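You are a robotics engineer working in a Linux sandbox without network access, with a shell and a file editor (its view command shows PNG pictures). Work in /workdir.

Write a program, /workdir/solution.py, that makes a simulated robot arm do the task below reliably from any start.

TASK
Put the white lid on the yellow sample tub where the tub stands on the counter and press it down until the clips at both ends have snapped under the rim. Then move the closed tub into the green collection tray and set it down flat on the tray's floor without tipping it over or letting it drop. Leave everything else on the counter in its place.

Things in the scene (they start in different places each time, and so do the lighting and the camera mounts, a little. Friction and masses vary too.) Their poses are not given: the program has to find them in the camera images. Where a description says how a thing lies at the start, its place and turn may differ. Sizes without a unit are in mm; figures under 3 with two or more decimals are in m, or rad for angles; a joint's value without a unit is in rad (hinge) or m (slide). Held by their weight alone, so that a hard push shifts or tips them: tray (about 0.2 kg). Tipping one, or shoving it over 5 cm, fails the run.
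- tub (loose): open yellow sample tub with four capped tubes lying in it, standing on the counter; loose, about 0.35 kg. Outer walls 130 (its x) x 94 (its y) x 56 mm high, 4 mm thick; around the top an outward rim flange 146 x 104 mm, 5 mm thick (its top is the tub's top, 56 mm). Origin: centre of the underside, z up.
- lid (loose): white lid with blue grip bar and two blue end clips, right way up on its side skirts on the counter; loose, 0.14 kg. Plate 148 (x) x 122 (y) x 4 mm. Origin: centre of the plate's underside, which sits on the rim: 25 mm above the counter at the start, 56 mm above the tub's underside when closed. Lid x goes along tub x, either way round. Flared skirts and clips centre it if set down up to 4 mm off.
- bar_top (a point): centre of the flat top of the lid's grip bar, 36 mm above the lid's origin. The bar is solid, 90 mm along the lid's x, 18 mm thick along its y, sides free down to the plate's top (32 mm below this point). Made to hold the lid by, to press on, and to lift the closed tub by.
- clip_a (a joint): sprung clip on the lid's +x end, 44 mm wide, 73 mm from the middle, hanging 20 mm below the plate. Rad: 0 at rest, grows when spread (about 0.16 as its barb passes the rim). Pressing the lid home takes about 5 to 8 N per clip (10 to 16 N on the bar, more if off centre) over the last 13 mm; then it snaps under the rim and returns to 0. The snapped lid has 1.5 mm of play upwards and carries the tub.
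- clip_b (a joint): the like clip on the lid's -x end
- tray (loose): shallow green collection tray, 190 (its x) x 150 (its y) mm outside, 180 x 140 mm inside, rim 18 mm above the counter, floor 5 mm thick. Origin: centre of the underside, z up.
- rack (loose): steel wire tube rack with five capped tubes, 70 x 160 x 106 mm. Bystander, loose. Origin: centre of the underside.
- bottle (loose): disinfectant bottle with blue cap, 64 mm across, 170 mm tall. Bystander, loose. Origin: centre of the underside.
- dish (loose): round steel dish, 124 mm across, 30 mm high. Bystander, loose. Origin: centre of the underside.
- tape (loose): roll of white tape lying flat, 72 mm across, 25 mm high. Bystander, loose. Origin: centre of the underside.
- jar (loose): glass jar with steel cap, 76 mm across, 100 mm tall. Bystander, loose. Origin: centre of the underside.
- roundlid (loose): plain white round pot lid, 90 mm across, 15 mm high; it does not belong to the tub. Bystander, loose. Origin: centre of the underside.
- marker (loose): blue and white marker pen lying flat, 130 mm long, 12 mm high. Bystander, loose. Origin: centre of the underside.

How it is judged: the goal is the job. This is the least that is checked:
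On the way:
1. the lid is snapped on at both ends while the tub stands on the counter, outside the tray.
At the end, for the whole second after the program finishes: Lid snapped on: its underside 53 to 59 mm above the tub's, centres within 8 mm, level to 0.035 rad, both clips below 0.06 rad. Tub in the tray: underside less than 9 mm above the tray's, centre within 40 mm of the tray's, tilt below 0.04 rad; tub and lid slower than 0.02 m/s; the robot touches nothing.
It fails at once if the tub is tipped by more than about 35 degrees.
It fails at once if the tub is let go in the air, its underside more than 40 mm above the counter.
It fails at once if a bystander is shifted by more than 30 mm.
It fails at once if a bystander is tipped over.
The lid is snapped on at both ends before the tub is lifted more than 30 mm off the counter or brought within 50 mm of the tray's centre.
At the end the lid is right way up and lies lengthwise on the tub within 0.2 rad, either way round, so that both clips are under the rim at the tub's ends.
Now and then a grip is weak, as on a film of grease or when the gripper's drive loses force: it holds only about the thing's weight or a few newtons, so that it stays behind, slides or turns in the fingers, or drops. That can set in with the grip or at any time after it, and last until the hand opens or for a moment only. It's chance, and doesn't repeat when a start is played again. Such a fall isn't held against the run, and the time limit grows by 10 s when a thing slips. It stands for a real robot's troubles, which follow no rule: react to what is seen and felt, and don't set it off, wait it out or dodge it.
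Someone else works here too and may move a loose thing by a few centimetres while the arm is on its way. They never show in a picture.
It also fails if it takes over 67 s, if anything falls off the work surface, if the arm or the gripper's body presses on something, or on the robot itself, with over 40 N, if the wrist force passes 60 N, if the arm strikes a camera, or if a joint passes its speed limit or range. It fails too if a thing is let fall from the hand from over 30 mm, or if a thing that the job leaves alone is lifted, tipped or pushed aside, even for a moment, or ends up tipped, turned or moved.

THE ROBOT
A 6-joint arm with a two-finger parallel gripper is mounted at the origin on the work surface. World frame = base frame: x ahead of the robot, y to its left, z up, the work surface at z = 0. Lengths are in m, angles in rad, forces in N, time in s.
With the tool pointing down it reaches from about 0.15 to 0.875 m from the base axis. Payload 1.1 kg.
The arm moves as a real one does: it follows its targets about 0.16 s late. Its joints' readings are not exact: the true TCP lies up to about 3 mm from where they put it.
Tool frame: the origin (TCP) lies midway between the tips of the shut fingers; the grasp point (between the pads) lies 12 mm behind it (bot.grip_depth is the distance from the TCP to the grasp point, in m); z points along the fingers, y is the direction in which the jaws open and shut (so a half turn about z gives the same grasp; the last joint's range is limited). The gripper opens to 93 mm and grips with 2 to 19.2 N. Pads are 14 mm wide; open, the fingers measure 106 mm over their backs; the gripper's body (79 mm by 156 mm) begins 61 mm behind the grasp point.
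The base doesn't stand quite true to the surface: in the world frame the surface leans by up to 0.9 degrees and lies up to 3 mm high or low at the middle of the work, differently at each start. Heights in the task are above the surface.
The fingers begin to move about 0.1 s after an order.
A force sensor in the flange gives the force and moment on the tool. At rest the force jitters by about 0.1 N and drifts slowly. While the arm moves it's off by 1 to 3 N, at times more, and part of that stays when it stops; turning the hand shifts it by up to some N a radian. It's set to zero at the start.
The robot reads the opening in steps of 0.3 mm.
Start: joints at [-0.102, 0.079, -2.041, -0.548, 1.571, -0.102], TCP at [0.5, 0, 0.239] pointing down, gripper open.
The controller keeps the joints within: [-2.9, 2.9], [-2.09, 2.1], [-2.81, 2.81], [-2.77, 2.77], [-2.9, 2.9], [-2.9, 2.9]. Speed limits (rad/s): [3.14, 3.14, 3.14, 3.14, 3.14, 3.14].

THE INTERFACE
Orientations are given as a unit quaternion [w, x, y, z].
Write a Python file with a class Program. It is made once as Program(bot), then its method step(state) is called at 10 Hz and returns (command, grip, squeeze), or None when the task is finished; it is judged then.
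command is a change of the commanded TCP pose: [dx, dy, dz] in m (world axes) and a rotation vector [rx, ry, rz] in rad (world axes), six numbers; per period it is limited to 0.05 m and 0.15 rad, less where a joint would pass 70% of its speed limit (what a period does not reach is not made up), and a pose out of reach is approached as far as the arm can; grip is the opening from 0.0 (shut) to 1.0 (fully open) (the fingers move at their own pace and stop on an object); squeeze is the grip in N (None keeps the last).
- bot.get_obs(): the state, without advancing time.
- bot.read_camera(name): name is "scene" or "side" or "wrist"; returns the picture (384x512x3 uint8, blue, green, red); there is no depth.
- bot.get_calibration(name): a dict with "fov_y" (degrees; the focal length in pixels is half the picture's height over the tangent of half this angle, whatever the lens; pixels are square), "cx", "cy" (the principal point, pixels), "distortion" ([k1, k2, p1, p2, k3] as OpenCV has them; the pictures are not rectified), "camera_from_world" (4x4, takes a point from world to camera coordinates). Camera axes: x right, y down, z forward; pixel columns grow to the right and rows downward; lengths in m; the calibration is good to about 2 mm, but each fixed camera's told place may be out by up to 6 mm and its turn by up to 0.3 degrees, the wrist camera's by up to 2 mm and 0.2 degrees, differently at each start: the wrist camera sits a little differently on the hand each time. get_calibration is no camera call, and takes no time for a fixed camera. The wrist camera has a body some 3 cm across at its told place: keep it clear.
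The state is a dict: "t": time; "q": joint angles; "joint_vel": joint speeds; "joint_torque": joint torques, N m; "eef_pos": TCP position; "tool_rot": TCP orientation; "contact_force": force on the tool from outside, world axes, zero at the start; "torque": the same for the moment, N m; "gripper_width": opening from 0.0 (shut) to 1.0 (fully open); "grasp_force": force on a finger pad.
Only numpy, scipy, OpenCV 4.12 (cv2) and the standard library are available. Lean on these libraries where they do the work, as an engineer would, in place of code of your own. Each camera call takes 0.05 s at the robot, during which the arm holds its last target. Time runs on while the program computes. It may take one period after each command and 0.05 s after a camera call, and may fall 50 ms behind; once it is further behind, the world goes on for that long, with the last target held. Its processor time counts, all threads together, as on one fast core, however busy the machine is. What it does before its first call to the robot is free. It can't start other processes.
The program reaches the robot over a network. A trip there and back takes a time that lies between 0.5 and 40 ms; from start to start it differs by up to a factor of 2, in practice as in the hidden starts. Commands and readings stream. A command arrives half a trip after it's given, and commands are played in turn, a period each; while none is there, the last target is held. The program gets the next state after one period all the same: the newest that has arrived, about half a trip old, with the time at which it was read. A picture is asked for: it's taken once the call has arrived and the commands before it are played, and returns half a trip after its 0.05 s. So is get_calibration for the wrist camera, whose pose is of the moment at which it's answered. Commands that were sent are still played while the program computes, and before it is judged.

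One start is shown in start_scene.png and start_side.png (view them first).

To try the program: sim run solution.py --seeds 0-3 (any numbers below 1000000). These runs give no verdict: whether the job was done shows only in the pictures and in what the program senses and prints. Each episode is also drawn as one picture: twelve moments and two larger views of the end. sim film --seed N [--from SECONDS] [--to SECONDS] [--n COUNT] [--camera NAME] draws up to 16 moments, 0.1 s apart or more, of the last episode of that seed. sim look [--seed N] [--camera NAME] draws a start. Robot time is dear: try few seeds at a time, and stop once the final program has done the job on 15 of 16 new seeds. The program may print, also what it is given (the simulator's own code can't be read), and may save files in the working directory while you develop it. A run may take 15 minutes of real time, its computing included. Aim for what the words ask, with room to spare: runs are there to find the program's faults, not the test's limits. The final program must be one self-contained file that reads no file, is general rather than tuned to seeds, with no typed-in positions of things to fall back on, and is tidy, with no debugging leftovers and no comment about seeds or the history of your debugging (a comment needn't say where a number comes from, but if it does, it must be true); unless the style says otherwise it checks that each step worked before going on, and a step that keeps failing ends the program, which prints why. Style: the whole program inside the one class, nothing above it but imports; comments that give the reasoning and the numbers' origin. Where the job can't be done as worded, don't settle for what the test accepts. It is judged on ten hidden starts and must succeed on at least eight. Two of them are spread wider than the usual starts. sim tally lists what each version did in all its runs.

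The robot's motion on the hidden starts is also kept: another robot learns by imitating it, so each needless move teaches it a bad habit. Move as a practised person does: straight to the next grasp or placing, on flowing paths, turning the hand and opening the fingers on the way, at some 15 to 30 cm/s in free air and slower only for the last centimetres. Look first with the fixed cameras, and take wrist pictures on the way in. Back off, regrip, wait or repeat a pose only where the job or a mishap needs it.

View /workdir/start_scene.png

View /workdir/start_side.png

```bash
cd /workdir; ls -la; sim --help; sim run --help; sim look --help; sim film --help; nproc; python3 -c "import cv2,scipy,numpy;print(cv2.__version__,scipy.__version__,numpy.__version__)"
```

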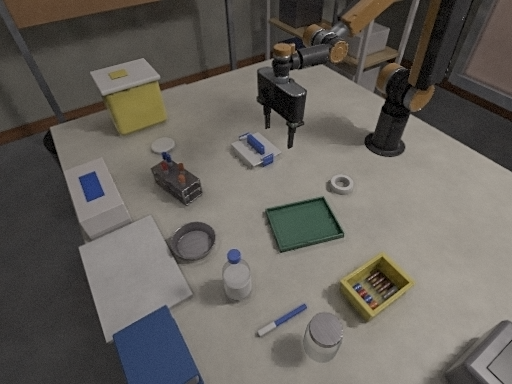

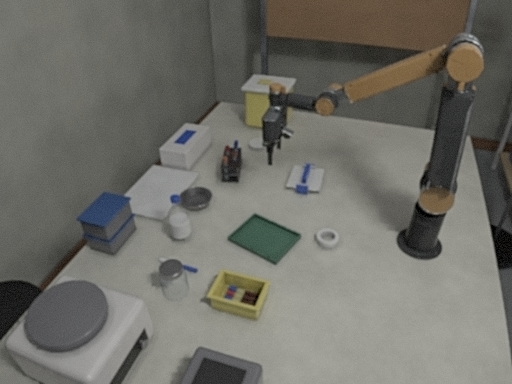

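```text
total 560
drwxr-xr-x  3 agent agent   4096 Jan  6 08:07 .
drwxr-xr-x 23 root  root    4096 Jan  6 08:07 ..
drwxr-xr-x  2 agent agent   4096 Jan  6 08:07 pics
-rw-r--r--  1 agent agent 283301 Jan  1  1970 start_scene.png
-rw-r--r--  1 agent agent 272209 Jan  1  1970 start_side.png
usage: sim [-h] {run,look,film,tally} ...

positional arguments:
  {run,look,film,tally}

options:
  -h, --help            show this help message and exit
usage: sim run [-h] [--seeds SEEDS] [--film] program

positional arguments:
  program

options:
  -h, --help     show this help message and exit
  --seeds SEEDS
  --film
usage: sim look [-h] [--seed SEED] [--camera CAMERA]

options:
  -h, --help       show this help message and exit
  --seed SEED
  --camera CAMERA
usage: sim film [-h] [--seed SEED] [--from START] [--to STOP] [--n N]
                [--camera CAMERA]

options:
  -h, --help       show this help message and exit
  --seed SEED
  --from START
  --to STOP
  --n N
  --camera CAMERA
4
4.12.0 1.16.1 2.3.5
```

```bash
cd /workdir; for s in 1 2 3; do sim look --seed $s; done; sim look --seed 1 --camera wrist; ls pics; sim tally
```

```text
picture: /workdir/pics/look_1.png
picture: /workdir/pics/look_2.png
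picture: /workdir/pics/look_3.png
picture: /workdir/pics/look_4.png
look_1.png
look_2.png
look_3.png
look_4.png
no runs yet
```

View /workdir/pics/look_1.png

View /workdir/pics/look_2.png

View /workdir/pics/look_3.png

View /workdir/pics/look_4.png

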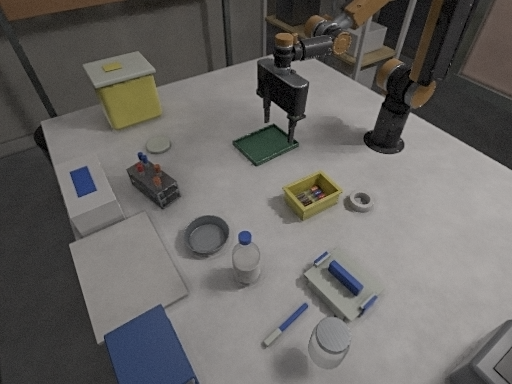

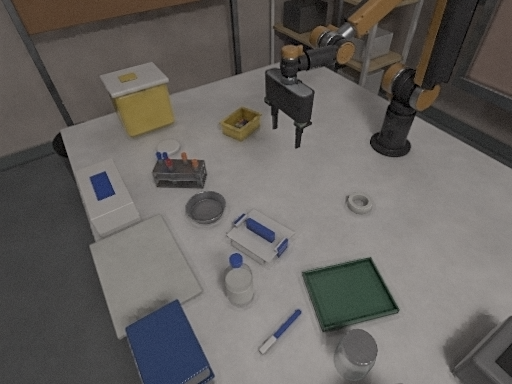

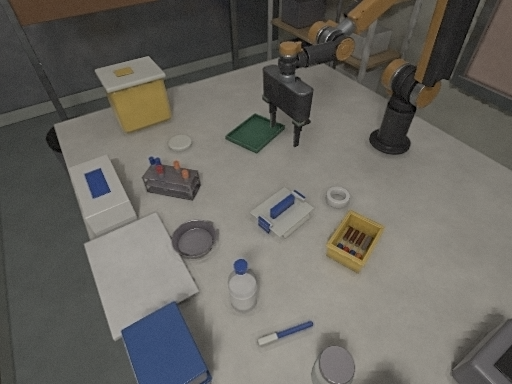

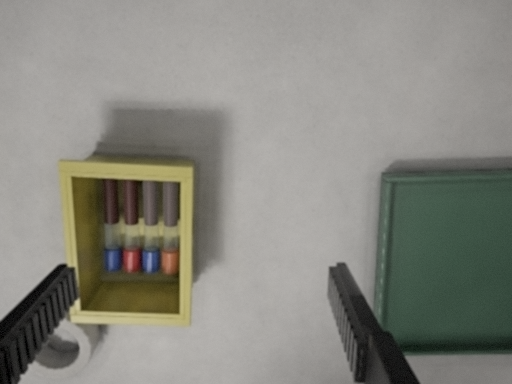

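```bash
cd /workdir; mkdir -p data dev; cat > dev/grab.py <<'E'
import numpy as np, pickle, time, os
class Program:
    def __init__(s,bot):
        s.bot=bot
        d={'obs':bot.get_obs()}
        for n in ('scene','side','wrist'):
            d[n]=(bot.read_camera(n),bot.get_calibration(n))
        d['obs2']=bot.get_obs()
        k=len([f for f in os.listdir('/workdir/data') if f.startswith('s')])
        pickle.dump(d,open('/workdir/data/s%02d_%d.pkl'%(k,os.getpid()),'wb'))
        if k==0:
            print(d['obs'],d['obs2']['t'],bot.grip_depth,[a for a in dir(bot) if a[0]!='_'])
            for n in ('scene','side','wrist'): print(n,d[n][1])
    def step(s,st): return None
E
sim run dev/grab.py --seeds 0-0; sim run dev/grab.py --seeds 1-11; ls data
```

```text
seed 0: ran (1.47 s)
  peaks (forces smoothed over 0.04 s; joint_speed as a share of its limit): {'wrist_N': 0.01, 'joint_speed': 0.0}
  printed:
    {'t': 0.0, 'q': array([-0.10231067,  0.07923964, -2.04167224, -0.54761722,  1.57081211,
           -0.10234053]), 'joint_vel': array([ 6.60477563e-04, -3.09670564e-04, -1.55484645e-03, -5.13479384e-04,
           -1.20735212e-03,  4.86995553e-05]), 'joint_torque': array([-8.12847558e-02, -9.82797284e+00,  8.51409513e+00, -1.66269293e+00,
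           -1.11963570e-02,  1.23174624e-03]), 'eef_pos': array([4.99375114e-01, 8.12857360e-05, 2.37591977e-01]), 'tool_rot': array([-1.35447313e-04,  9.99999220e-01,  1.49231071e-05, -1.24182616e-03]), 'contact_force': array([0., 0., 0.]), 'torque': array([-3.57479820e-05, -5.02985528e-04,  3.04261177e-04]), 'grasp_force': 0.0, 'gripper_width': 1.0011168384879725} 0.1667 0.0115 ['PlanningError', 'get_calibration', 'get_obs', 'grip_depth', 'read_camera']
    scene {'fov_y': 62.47937979769904, 'cx': 260.7390504953014, 'cy': 186.5741329830057, 'distortion': array([-0.02291137,  0.        ,  0.        ,  0.        ,  0.        ]), 'camera_from_world': array([[-0.84830659,  0.52934976,  0.01283622,  0.46747846],
           [ 0.37813302,  0.62258869, -0.68512681, -0.15240164],
           [-0.3706634 , -0.57634379, -0.72831071,  1.20113974],
           [ 0.        ,  0.        ,  0.        ,  1.        ]])}
    side {'fov_y': 51.56420107582537, 'cx': 256.8312087294185, 'cy': 194.09873426464577, 'distortion': array([-0.13333244,  0.        ,  0.        ,  0.        ,  0.        ]), 'camera_from_world': array([[-0.94198199, -0.33539056,  0.01353121,  0.51260881],
           [-0.20943187,  0.55575425, -0.80453434,  0.18568665],
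           [ 0.2623132 , -0.76069073, -0.59375197,  1.26521892],
           [ 0.        ,  0.        ,  0.        ,  1.        ]])}
    wrist {'fov_y': 48.69651473675454, 'cx': 251.75005751444718, 'cy': 187.46408624659125, 'distortion': array([0.0448372, 0.       , 0.       , 0.       , 0.       ]), 'camera_from_world': array([[ 9.49000508e-04, -9.99999550e-01,  7.72191064e-06,
            -1.83051816e-02],
           [-9.51193052e-01, -9.00300152e-04,  3.08595150e-01,
             4.35437320e-01],
           [-3.08595004e-01, -3.00201982e-04, -9.51193479e-01,
             5.38766234e-01],
           [ 0.00000000e+00,  0.00000000e+00,  0.00000000e+00,
             1.00000000e+00]])}
1 run
seed 1: ran (1.48 s)
  peaks (forces smoothed over 0.04 s; joint_speed as a share of its limit): {'wrist_N': 0.01, 'joint_speed': 0.0}
seed 2: ran (1.47 s)
  peaks (forces smoothed over 0.04 s; joint_speed as a share of its limit): {'wrist_N': 0.01, 'joint_speed': 0.0}
seed 3: ran (1.47 s)
  peaks (forces smoothed over 0.04 s; joint_speed as a share of its limit): {'wrist_N': 0.01, 'joint_speed': 0.0}
seed 4: ran (1.47 s)
  peaks (forces smoothed over 0.04 s; joint_speed as a share of its limit): {'wrist_N': 0.04, 'joint_speed': 0.0}
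seed 5: ran (1.47 s)
  peaks (forces smoothed over 0.04 s; joint_speed as a share of its limit): {'wrist_N': 0.03, 'joint_speed': 0.0}
seed 6: ran (1.48 s)
  peaks (forces smoothed over 0.04 s; joint_speed as a share of its limit): {'wrist_N': 0.02, 'joint_speed': 0.0}
seed 7: ran (1.47 s)
  peaks (forces smoothed over 0.04 s; joint_speed as a share of its limit): {'wrist_N': 0.02, 'joint_speed': 0.0}
seed 8: ran (1.47 s)
  peaks (forces smoothed over 0.04 s; joint_speed as a share of its limit): {'wrist_N': 0.04, 'joint_speed': 0.0}
seed 9: ran (1.47 s)
  peaks (forces smoothed over 0.04 s; joint_speed as a share of its limit): {'wrist_N': 0.01, 'joint_speed': 0.0}
seed 10: ran (1.47 s)
  peaks (forces smoothed over 0.04 s; joint_speed as a share of its limit): {'wrist_N': 0.05, 'joint_speed': 0.0}
seed 11: ran (1.47 s)
  peaks (forces smoothed over 0.04 s; joint_speed as a share of its limit): {'wrist_N': 0.01, 'joint_speed': 0.0}
11 run
s00_1070.pkl
s01_1210.pkl
s02_1211.pkl
s03_1209.pkl
s04_1217.pkl
s05_1637.pkl
s06_1611.pkl
s07_1634.pkl
s08_1640.pkl
s09_2163.pkl
s10_2166.pkl
s11_2169.pkl
```

```bash
cd /workdir; cat > dev/m.py <<'E'
import pickle,glob,numpy as np,cv2
D=[pickle.load(open(f,'rb')) for f in sorted(glob.glob('data/s*.pkl'))]
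for n in ('scene','side','wrist'):
    ims=[d[n][0] for d in D]
    cv2.imwrite('pics/m_%s.png'%n,np.vstack([np.hstack(ims[i:i+4]) for i in (0,4,8)]))
    for d in D[:5]:
        c=d[n][1];T=np.linalg.inv(c['camera_from_world']);print(n,T[:3,3].round(3),T[:3,2].round(3),round(c['fov_y'],1),c['distortion'][0].round(3))
print([d['obs2']['t'] for d in D])
E
python3 dev/m.py
```

View /workdir/pics/m_scene.png

View /workdir/pics/m_side.png

View /workdir/pics/m_wrist.png

```text
scene [0.899 0.54  0.764] [-0.371 -0.576 -0.728] 62.5 -0.023
scene [0.917 0.544 0.749] [-0.369 -0.591 -0.717] 62.5 -0.023
scene [0.907 0.534 0.75 ] [-0.364 -0.584 -0.725] 62.5 -0.023
scene [0.911 0.525 0.714] [-0.396 -0.576 -0.715] 62.5 -0.023
scene [0.922 0.564 0.742] [-0.404 -0.588 -0.7  ] 62.5 -0.023
side [0.19  1.031 0.894] [ 0.262 -0.761 -0.594] 51.6 -0.133
side [0.183 1.047 0.928] [ 0.271 -0.752 -0.601] 51.6 -0.133
side [0.156 1.059 0.879] [ 0.273 -0.778 -0.566] 51.6 -0.133
side [0.2   1.054 0.9  ] [ 0.251 -0.764 -0.595] 51.6 -0.133
side [0.213 1.028 0.914] [ 0.231 -0.764 -0.602] 51.6 -0.133
wrist [ 0.58  -0.018  0.378] [-0.309 -0.    -0.951] 48.7 0.045
wrist [ 0.58  -0.018  0.378] [-0.309 -0.    -0.951] 48.7 0.045
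wrist [ 0.58  -0.018  0.378] [-0.309 -0.    -0.951] 48.7 0.045
wrist [ 0.58  -0.018  0.378] [-0.309 -0.    -0.951] 48.7 0.045
wrist [ 0.58  -0.018  0.378] [-0.308 -0.    -0.951] 48.7 0.045
[0.1667, 0.1667, 0.175, 0.1833, 0.175, 0.175, 0.175, 0.1833, 0.175, 0.175, 0.1667, 0.175]
```

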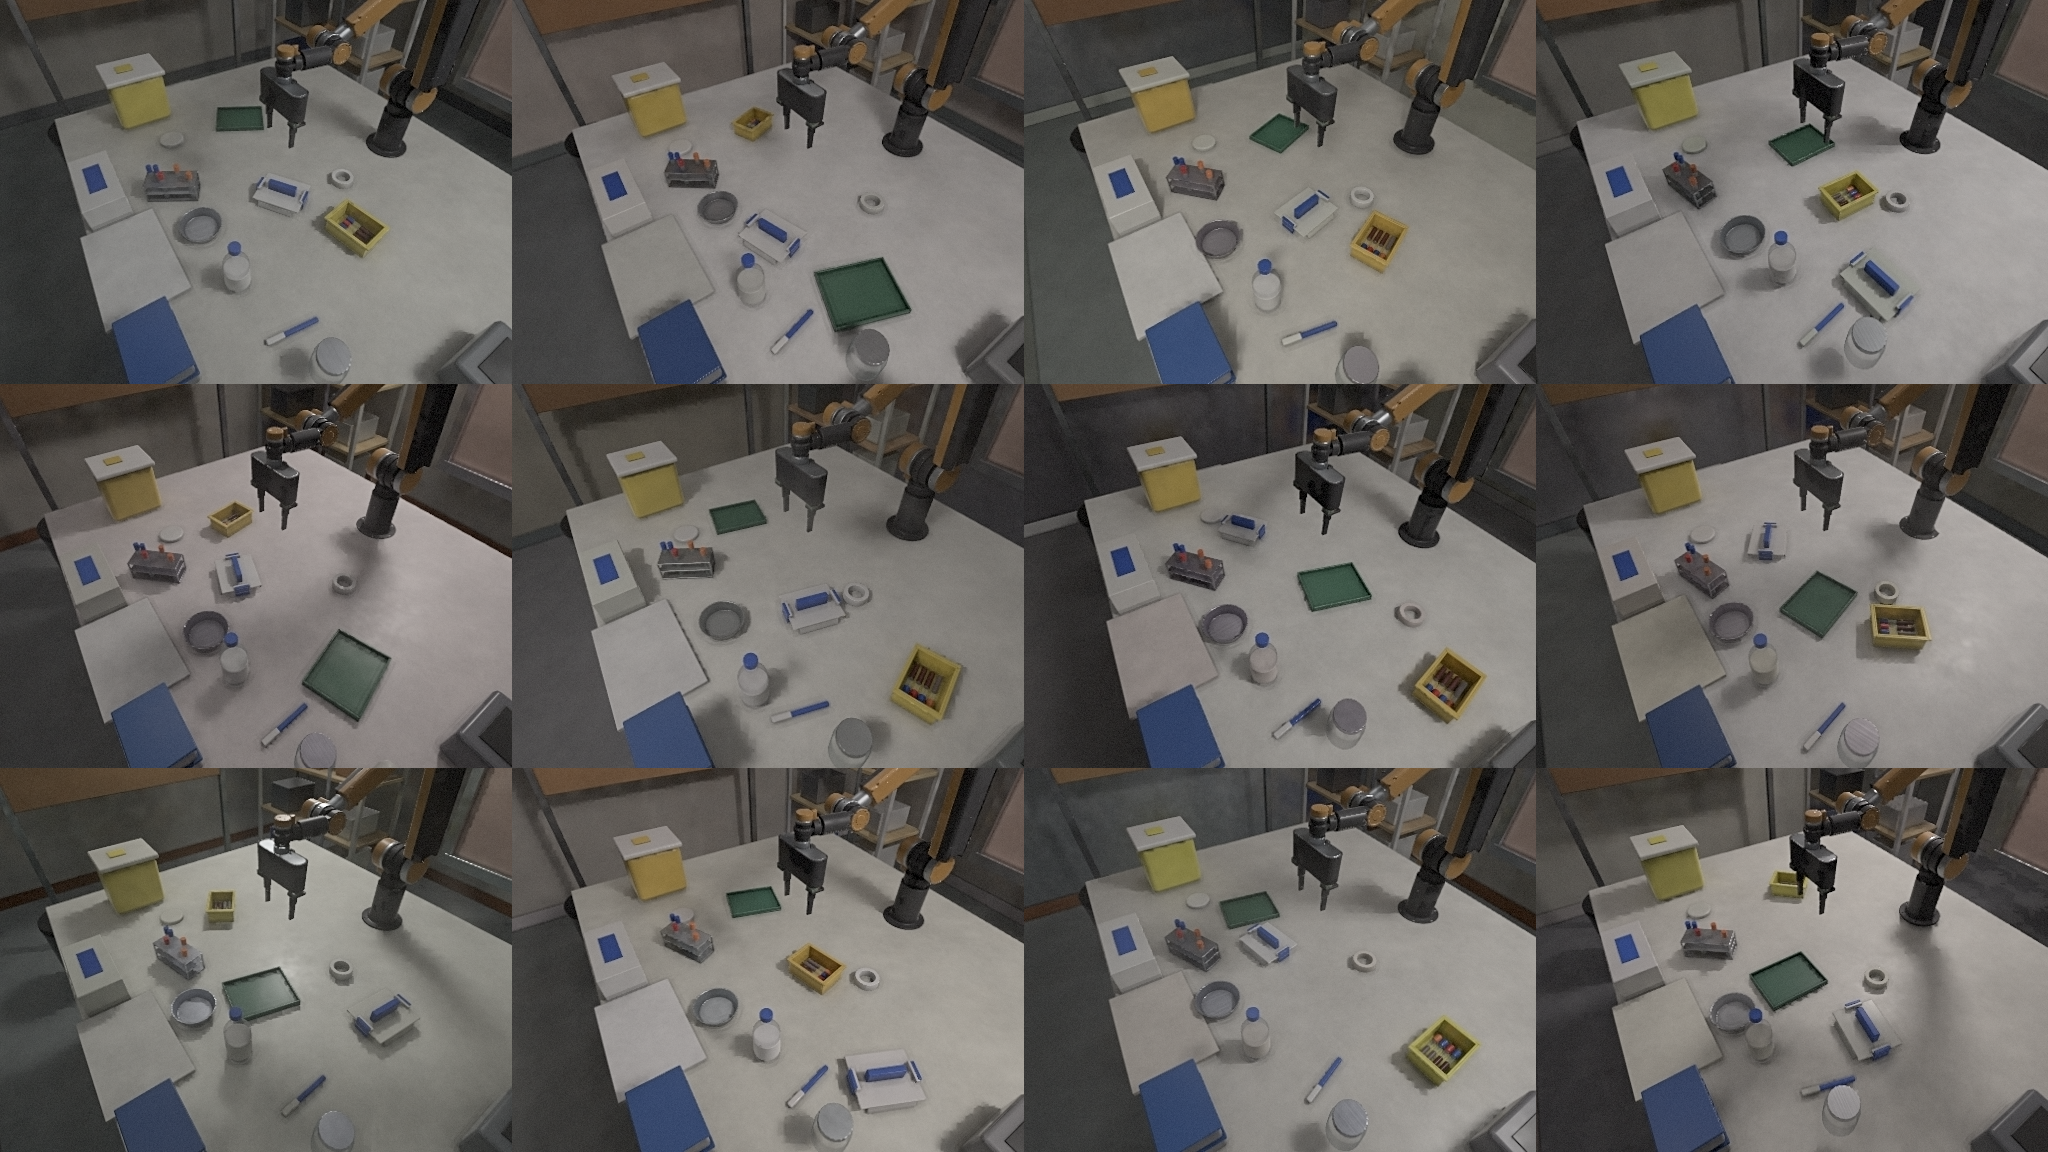

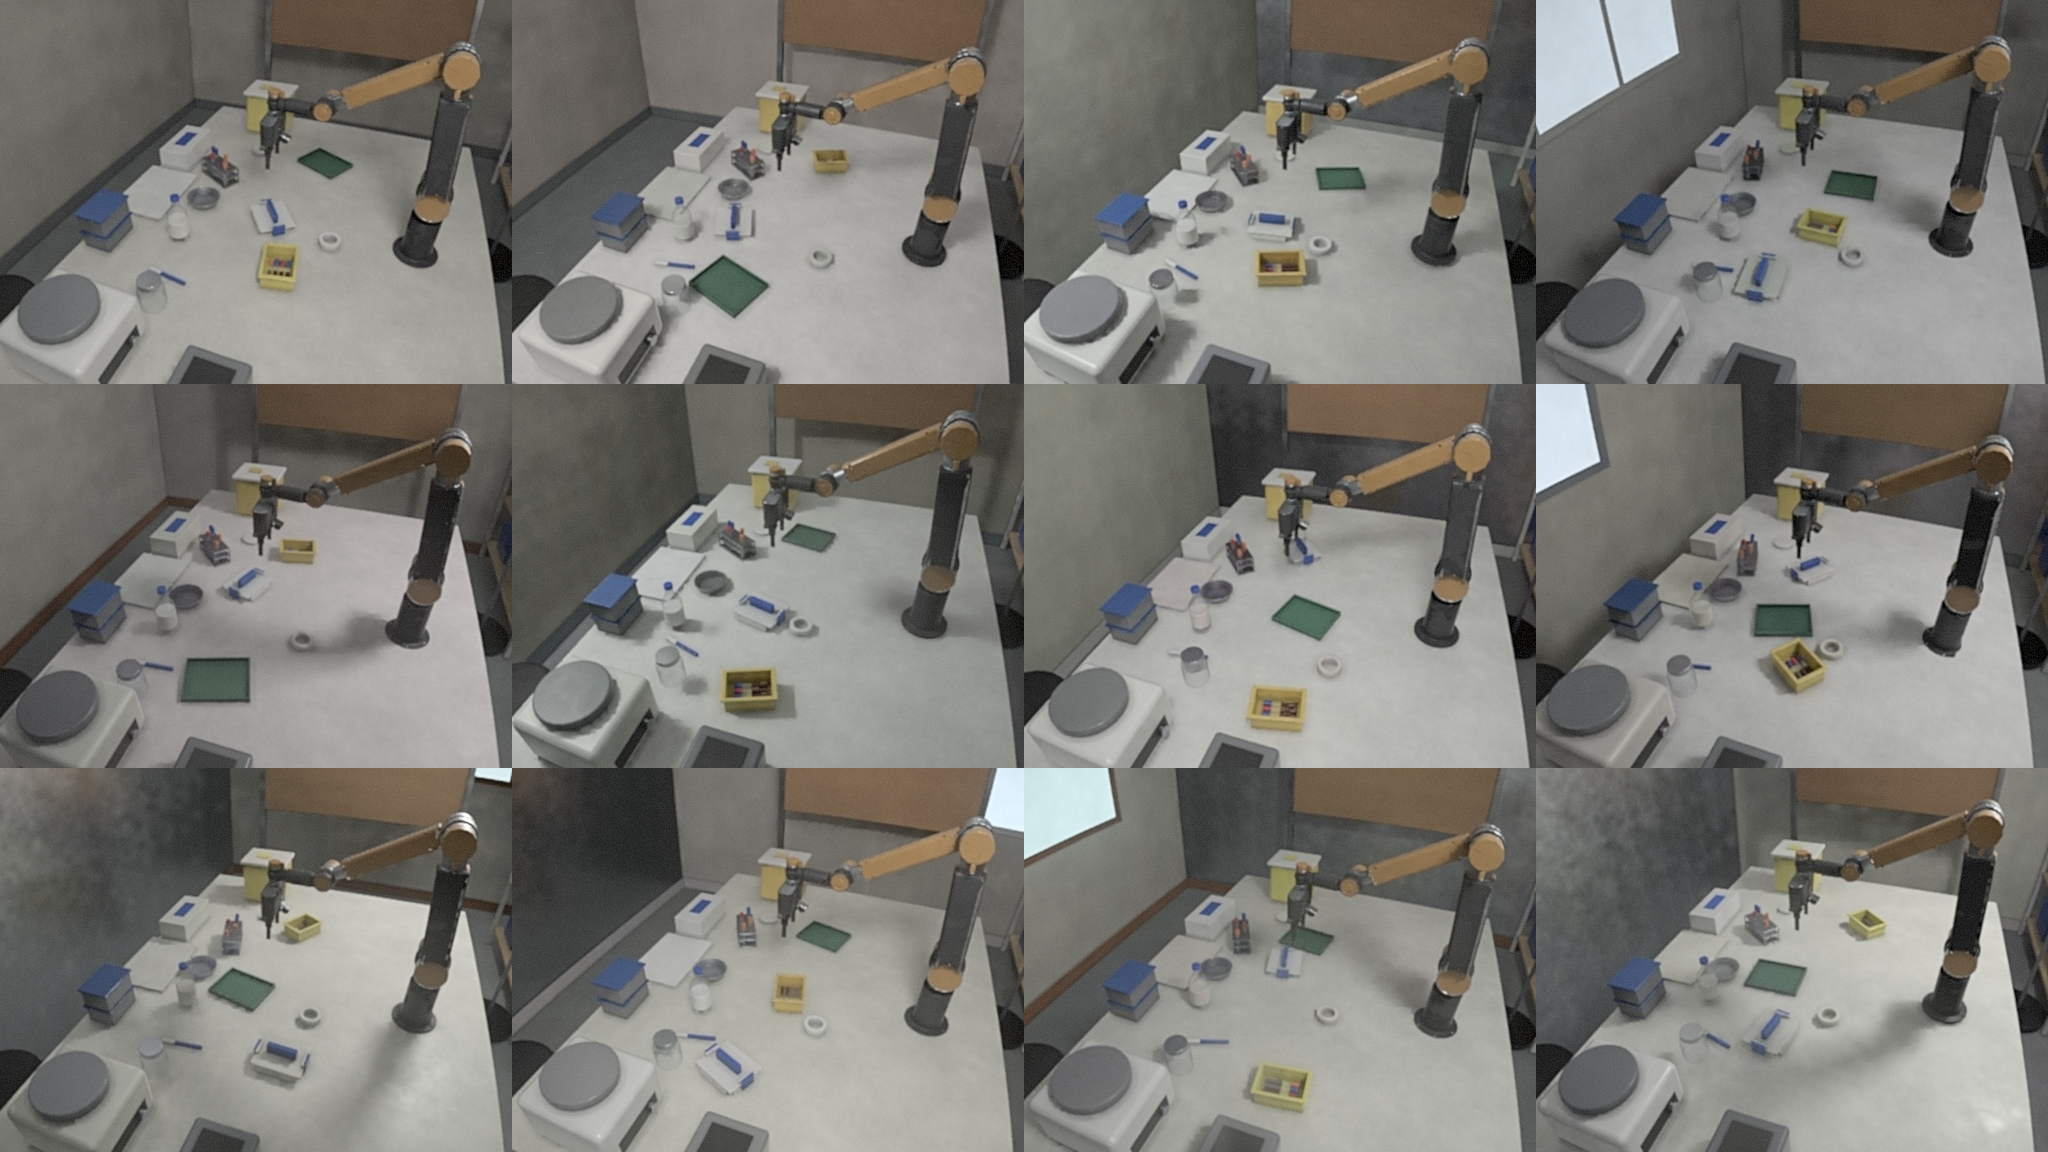

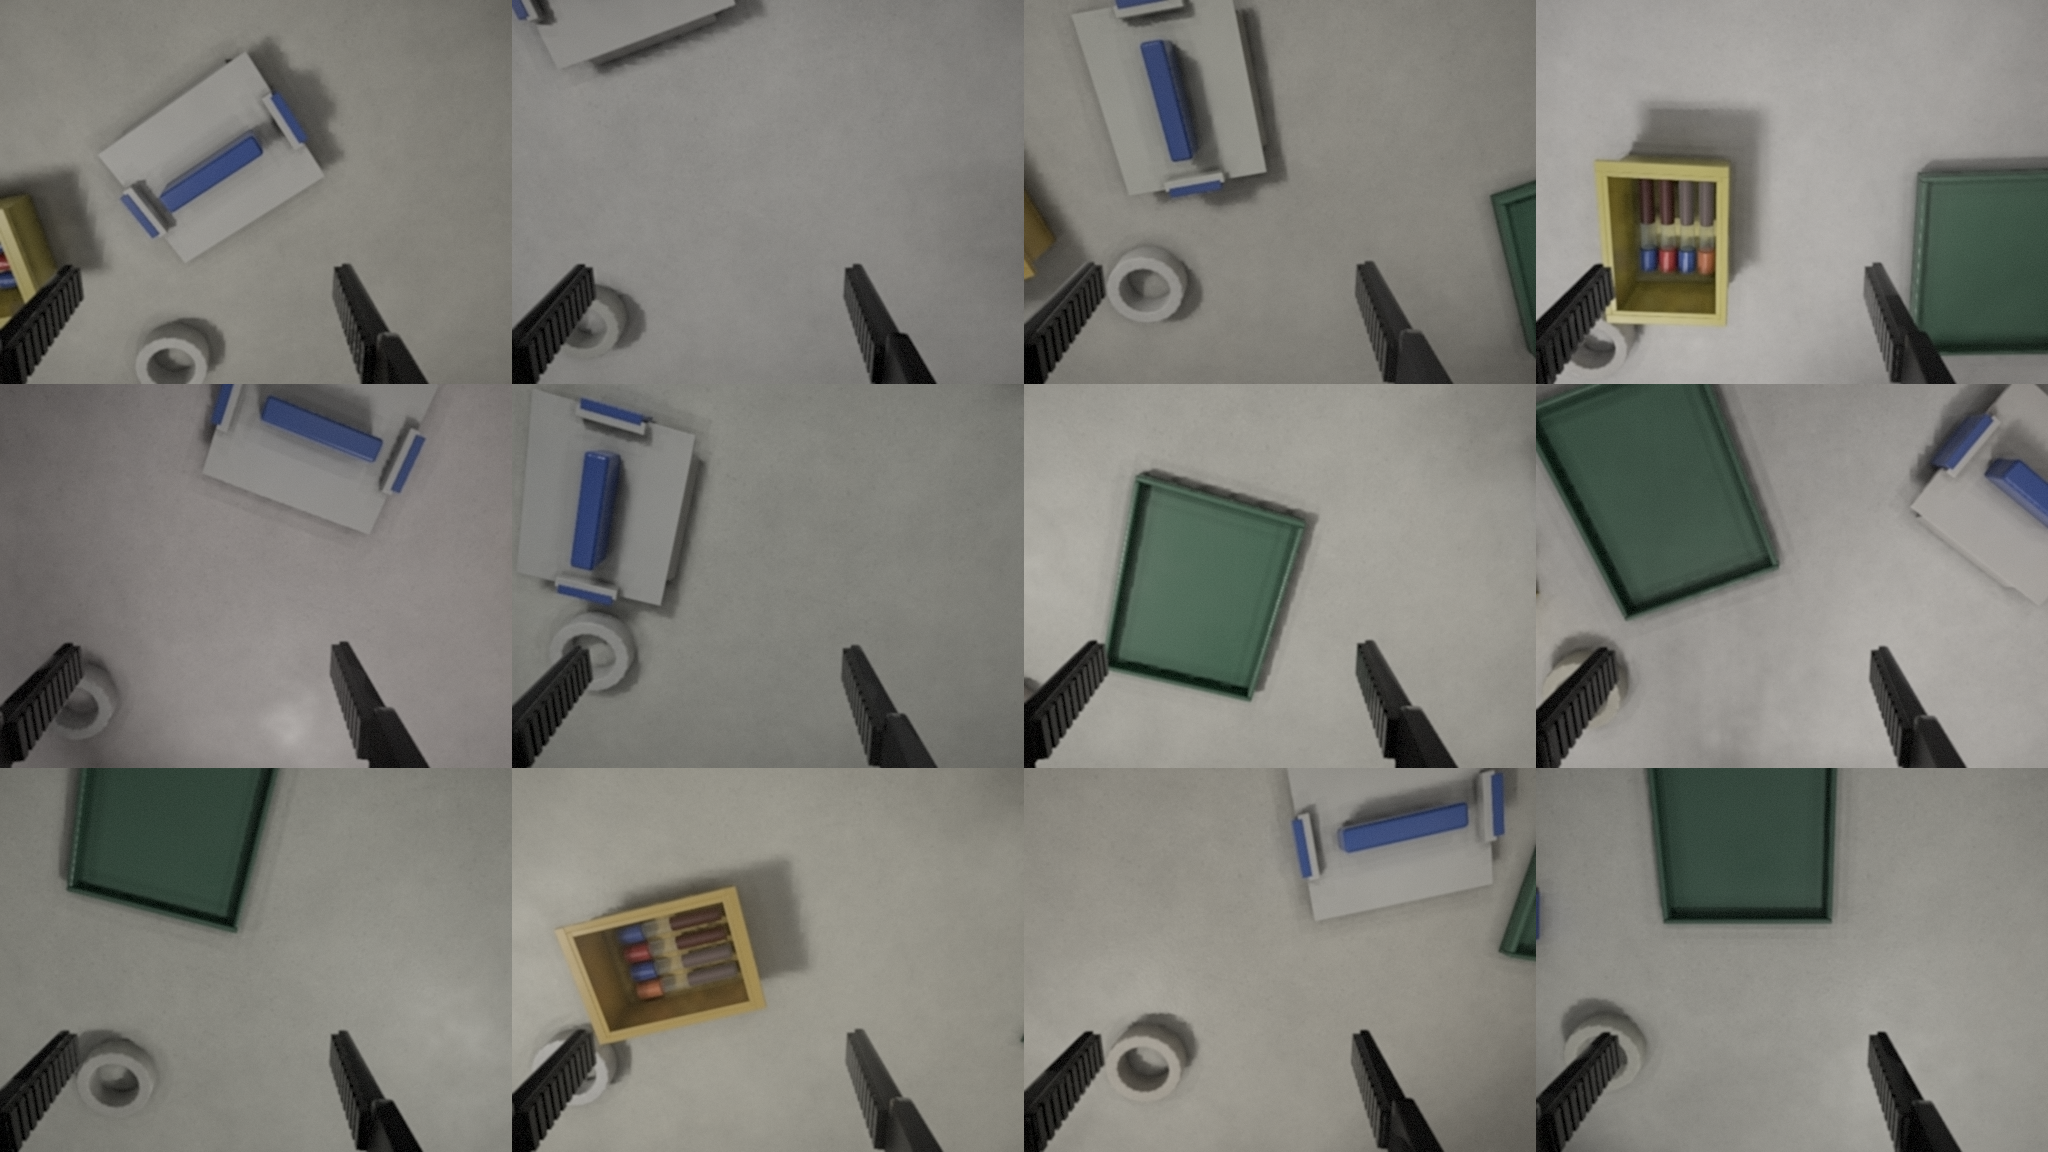

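```bash
cd /workdir; cat > dev/m2.py <<'E'
import pickle,glob,numpy as np,cv2
from scipy.spatial.transform import Rotation as R
D=[pickle.load(open(f,'rb')) for f in sorted(glob.glob('data/s*.pkl'))]
for d in D[:6]:
    o=d['obs'];T=np.eye(4);T[:3,:3]=R.from_quat(o['tool_rot'],scalar_first=True).as_matrix();T[:3,3]=o['eef_pos']
    M=np.linalg.inv(d['wrist'][1]['camera_from_world']@T)
    print(o['eef_pos'].round(4),M[:3,3].round(4),R.from_matrix(M[:3,:3]).as_rotvec().round(4))
z=lambda im,x,y,w,k:cv2.resize(im[y:y+w,x:x+w],None,fx=k,fy=k,interpolation=cv2.INTER_CUBIC)
a=np.hstack([z(D[0]['wrist'][0],90,30,250,3),z(D[7]['wrist'][0],262,0,250,3)])
b=np.hstack([z(D[9]['scene'][0],310,250,125,6),z(D[8]['side'][0],215,230,125,6)])
cv2.imwrite('pics/z.png',np.vstack([a,b]))
def feat(im):
    f=im.astype(np.float32); m=np.median(f[::8,::8].reshape(-1,3),0); f*=m.mean()/m
    b,g,r=cv2.split(f); s=np.maximum(np.maximum(b,g),r)+15
    return np.dstack([(b-np.maximum(r,g))/s,(g-np.maximum(r,b))/s*1.5,(np.minimum(r,g)-b)/s])
ims=[np.clip(feat(D[i][n][0])*500,0,255).astype(np.uint8) for n in('scene','side','wrist') for i in (3,8,9,10)]
cv2.imwrite('pics/f.png',np.vstack([np.hstack(ims[i:i+4]) for i in (0,4,8)]))
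E
python3 dev/m2.py
```

View /workdir/pics/z.png

View /workdir/pics/f.png

```text
[4.994e-01 1.000e-04 2.376e-01] [ 0.0807  0.0178 -0.1407] [-0.2446 -0.2439  1.5561]
[4.994e-01 1.000e-04 2.376e-01] [ 0.0807  0.0178 -0.1407] [-0.2445 -0.2439  1.5561]
[4.994e-01 1.000e-04 2.376e-01] [ 0.0807  0.0178 -0.1407] [-0.2446 -0.2438  1.5561]
[4.994e-01 1.000e-04 2.376e-01] [ 0.0807  0.0178 -0.1407] [-0.2446 -0.2439  1.5561]
[4.994e-01 1.000e-04 2.377e-01] [ 0.0807  0.0178 -0.1409] [-0.2443 -0.2436  1.5561]
[4.994e-01 1.000e-04 2.376e-01] [ 0.0807  0.0178 -0.1407] [-0.2446 -0.2439  1.5561]
```

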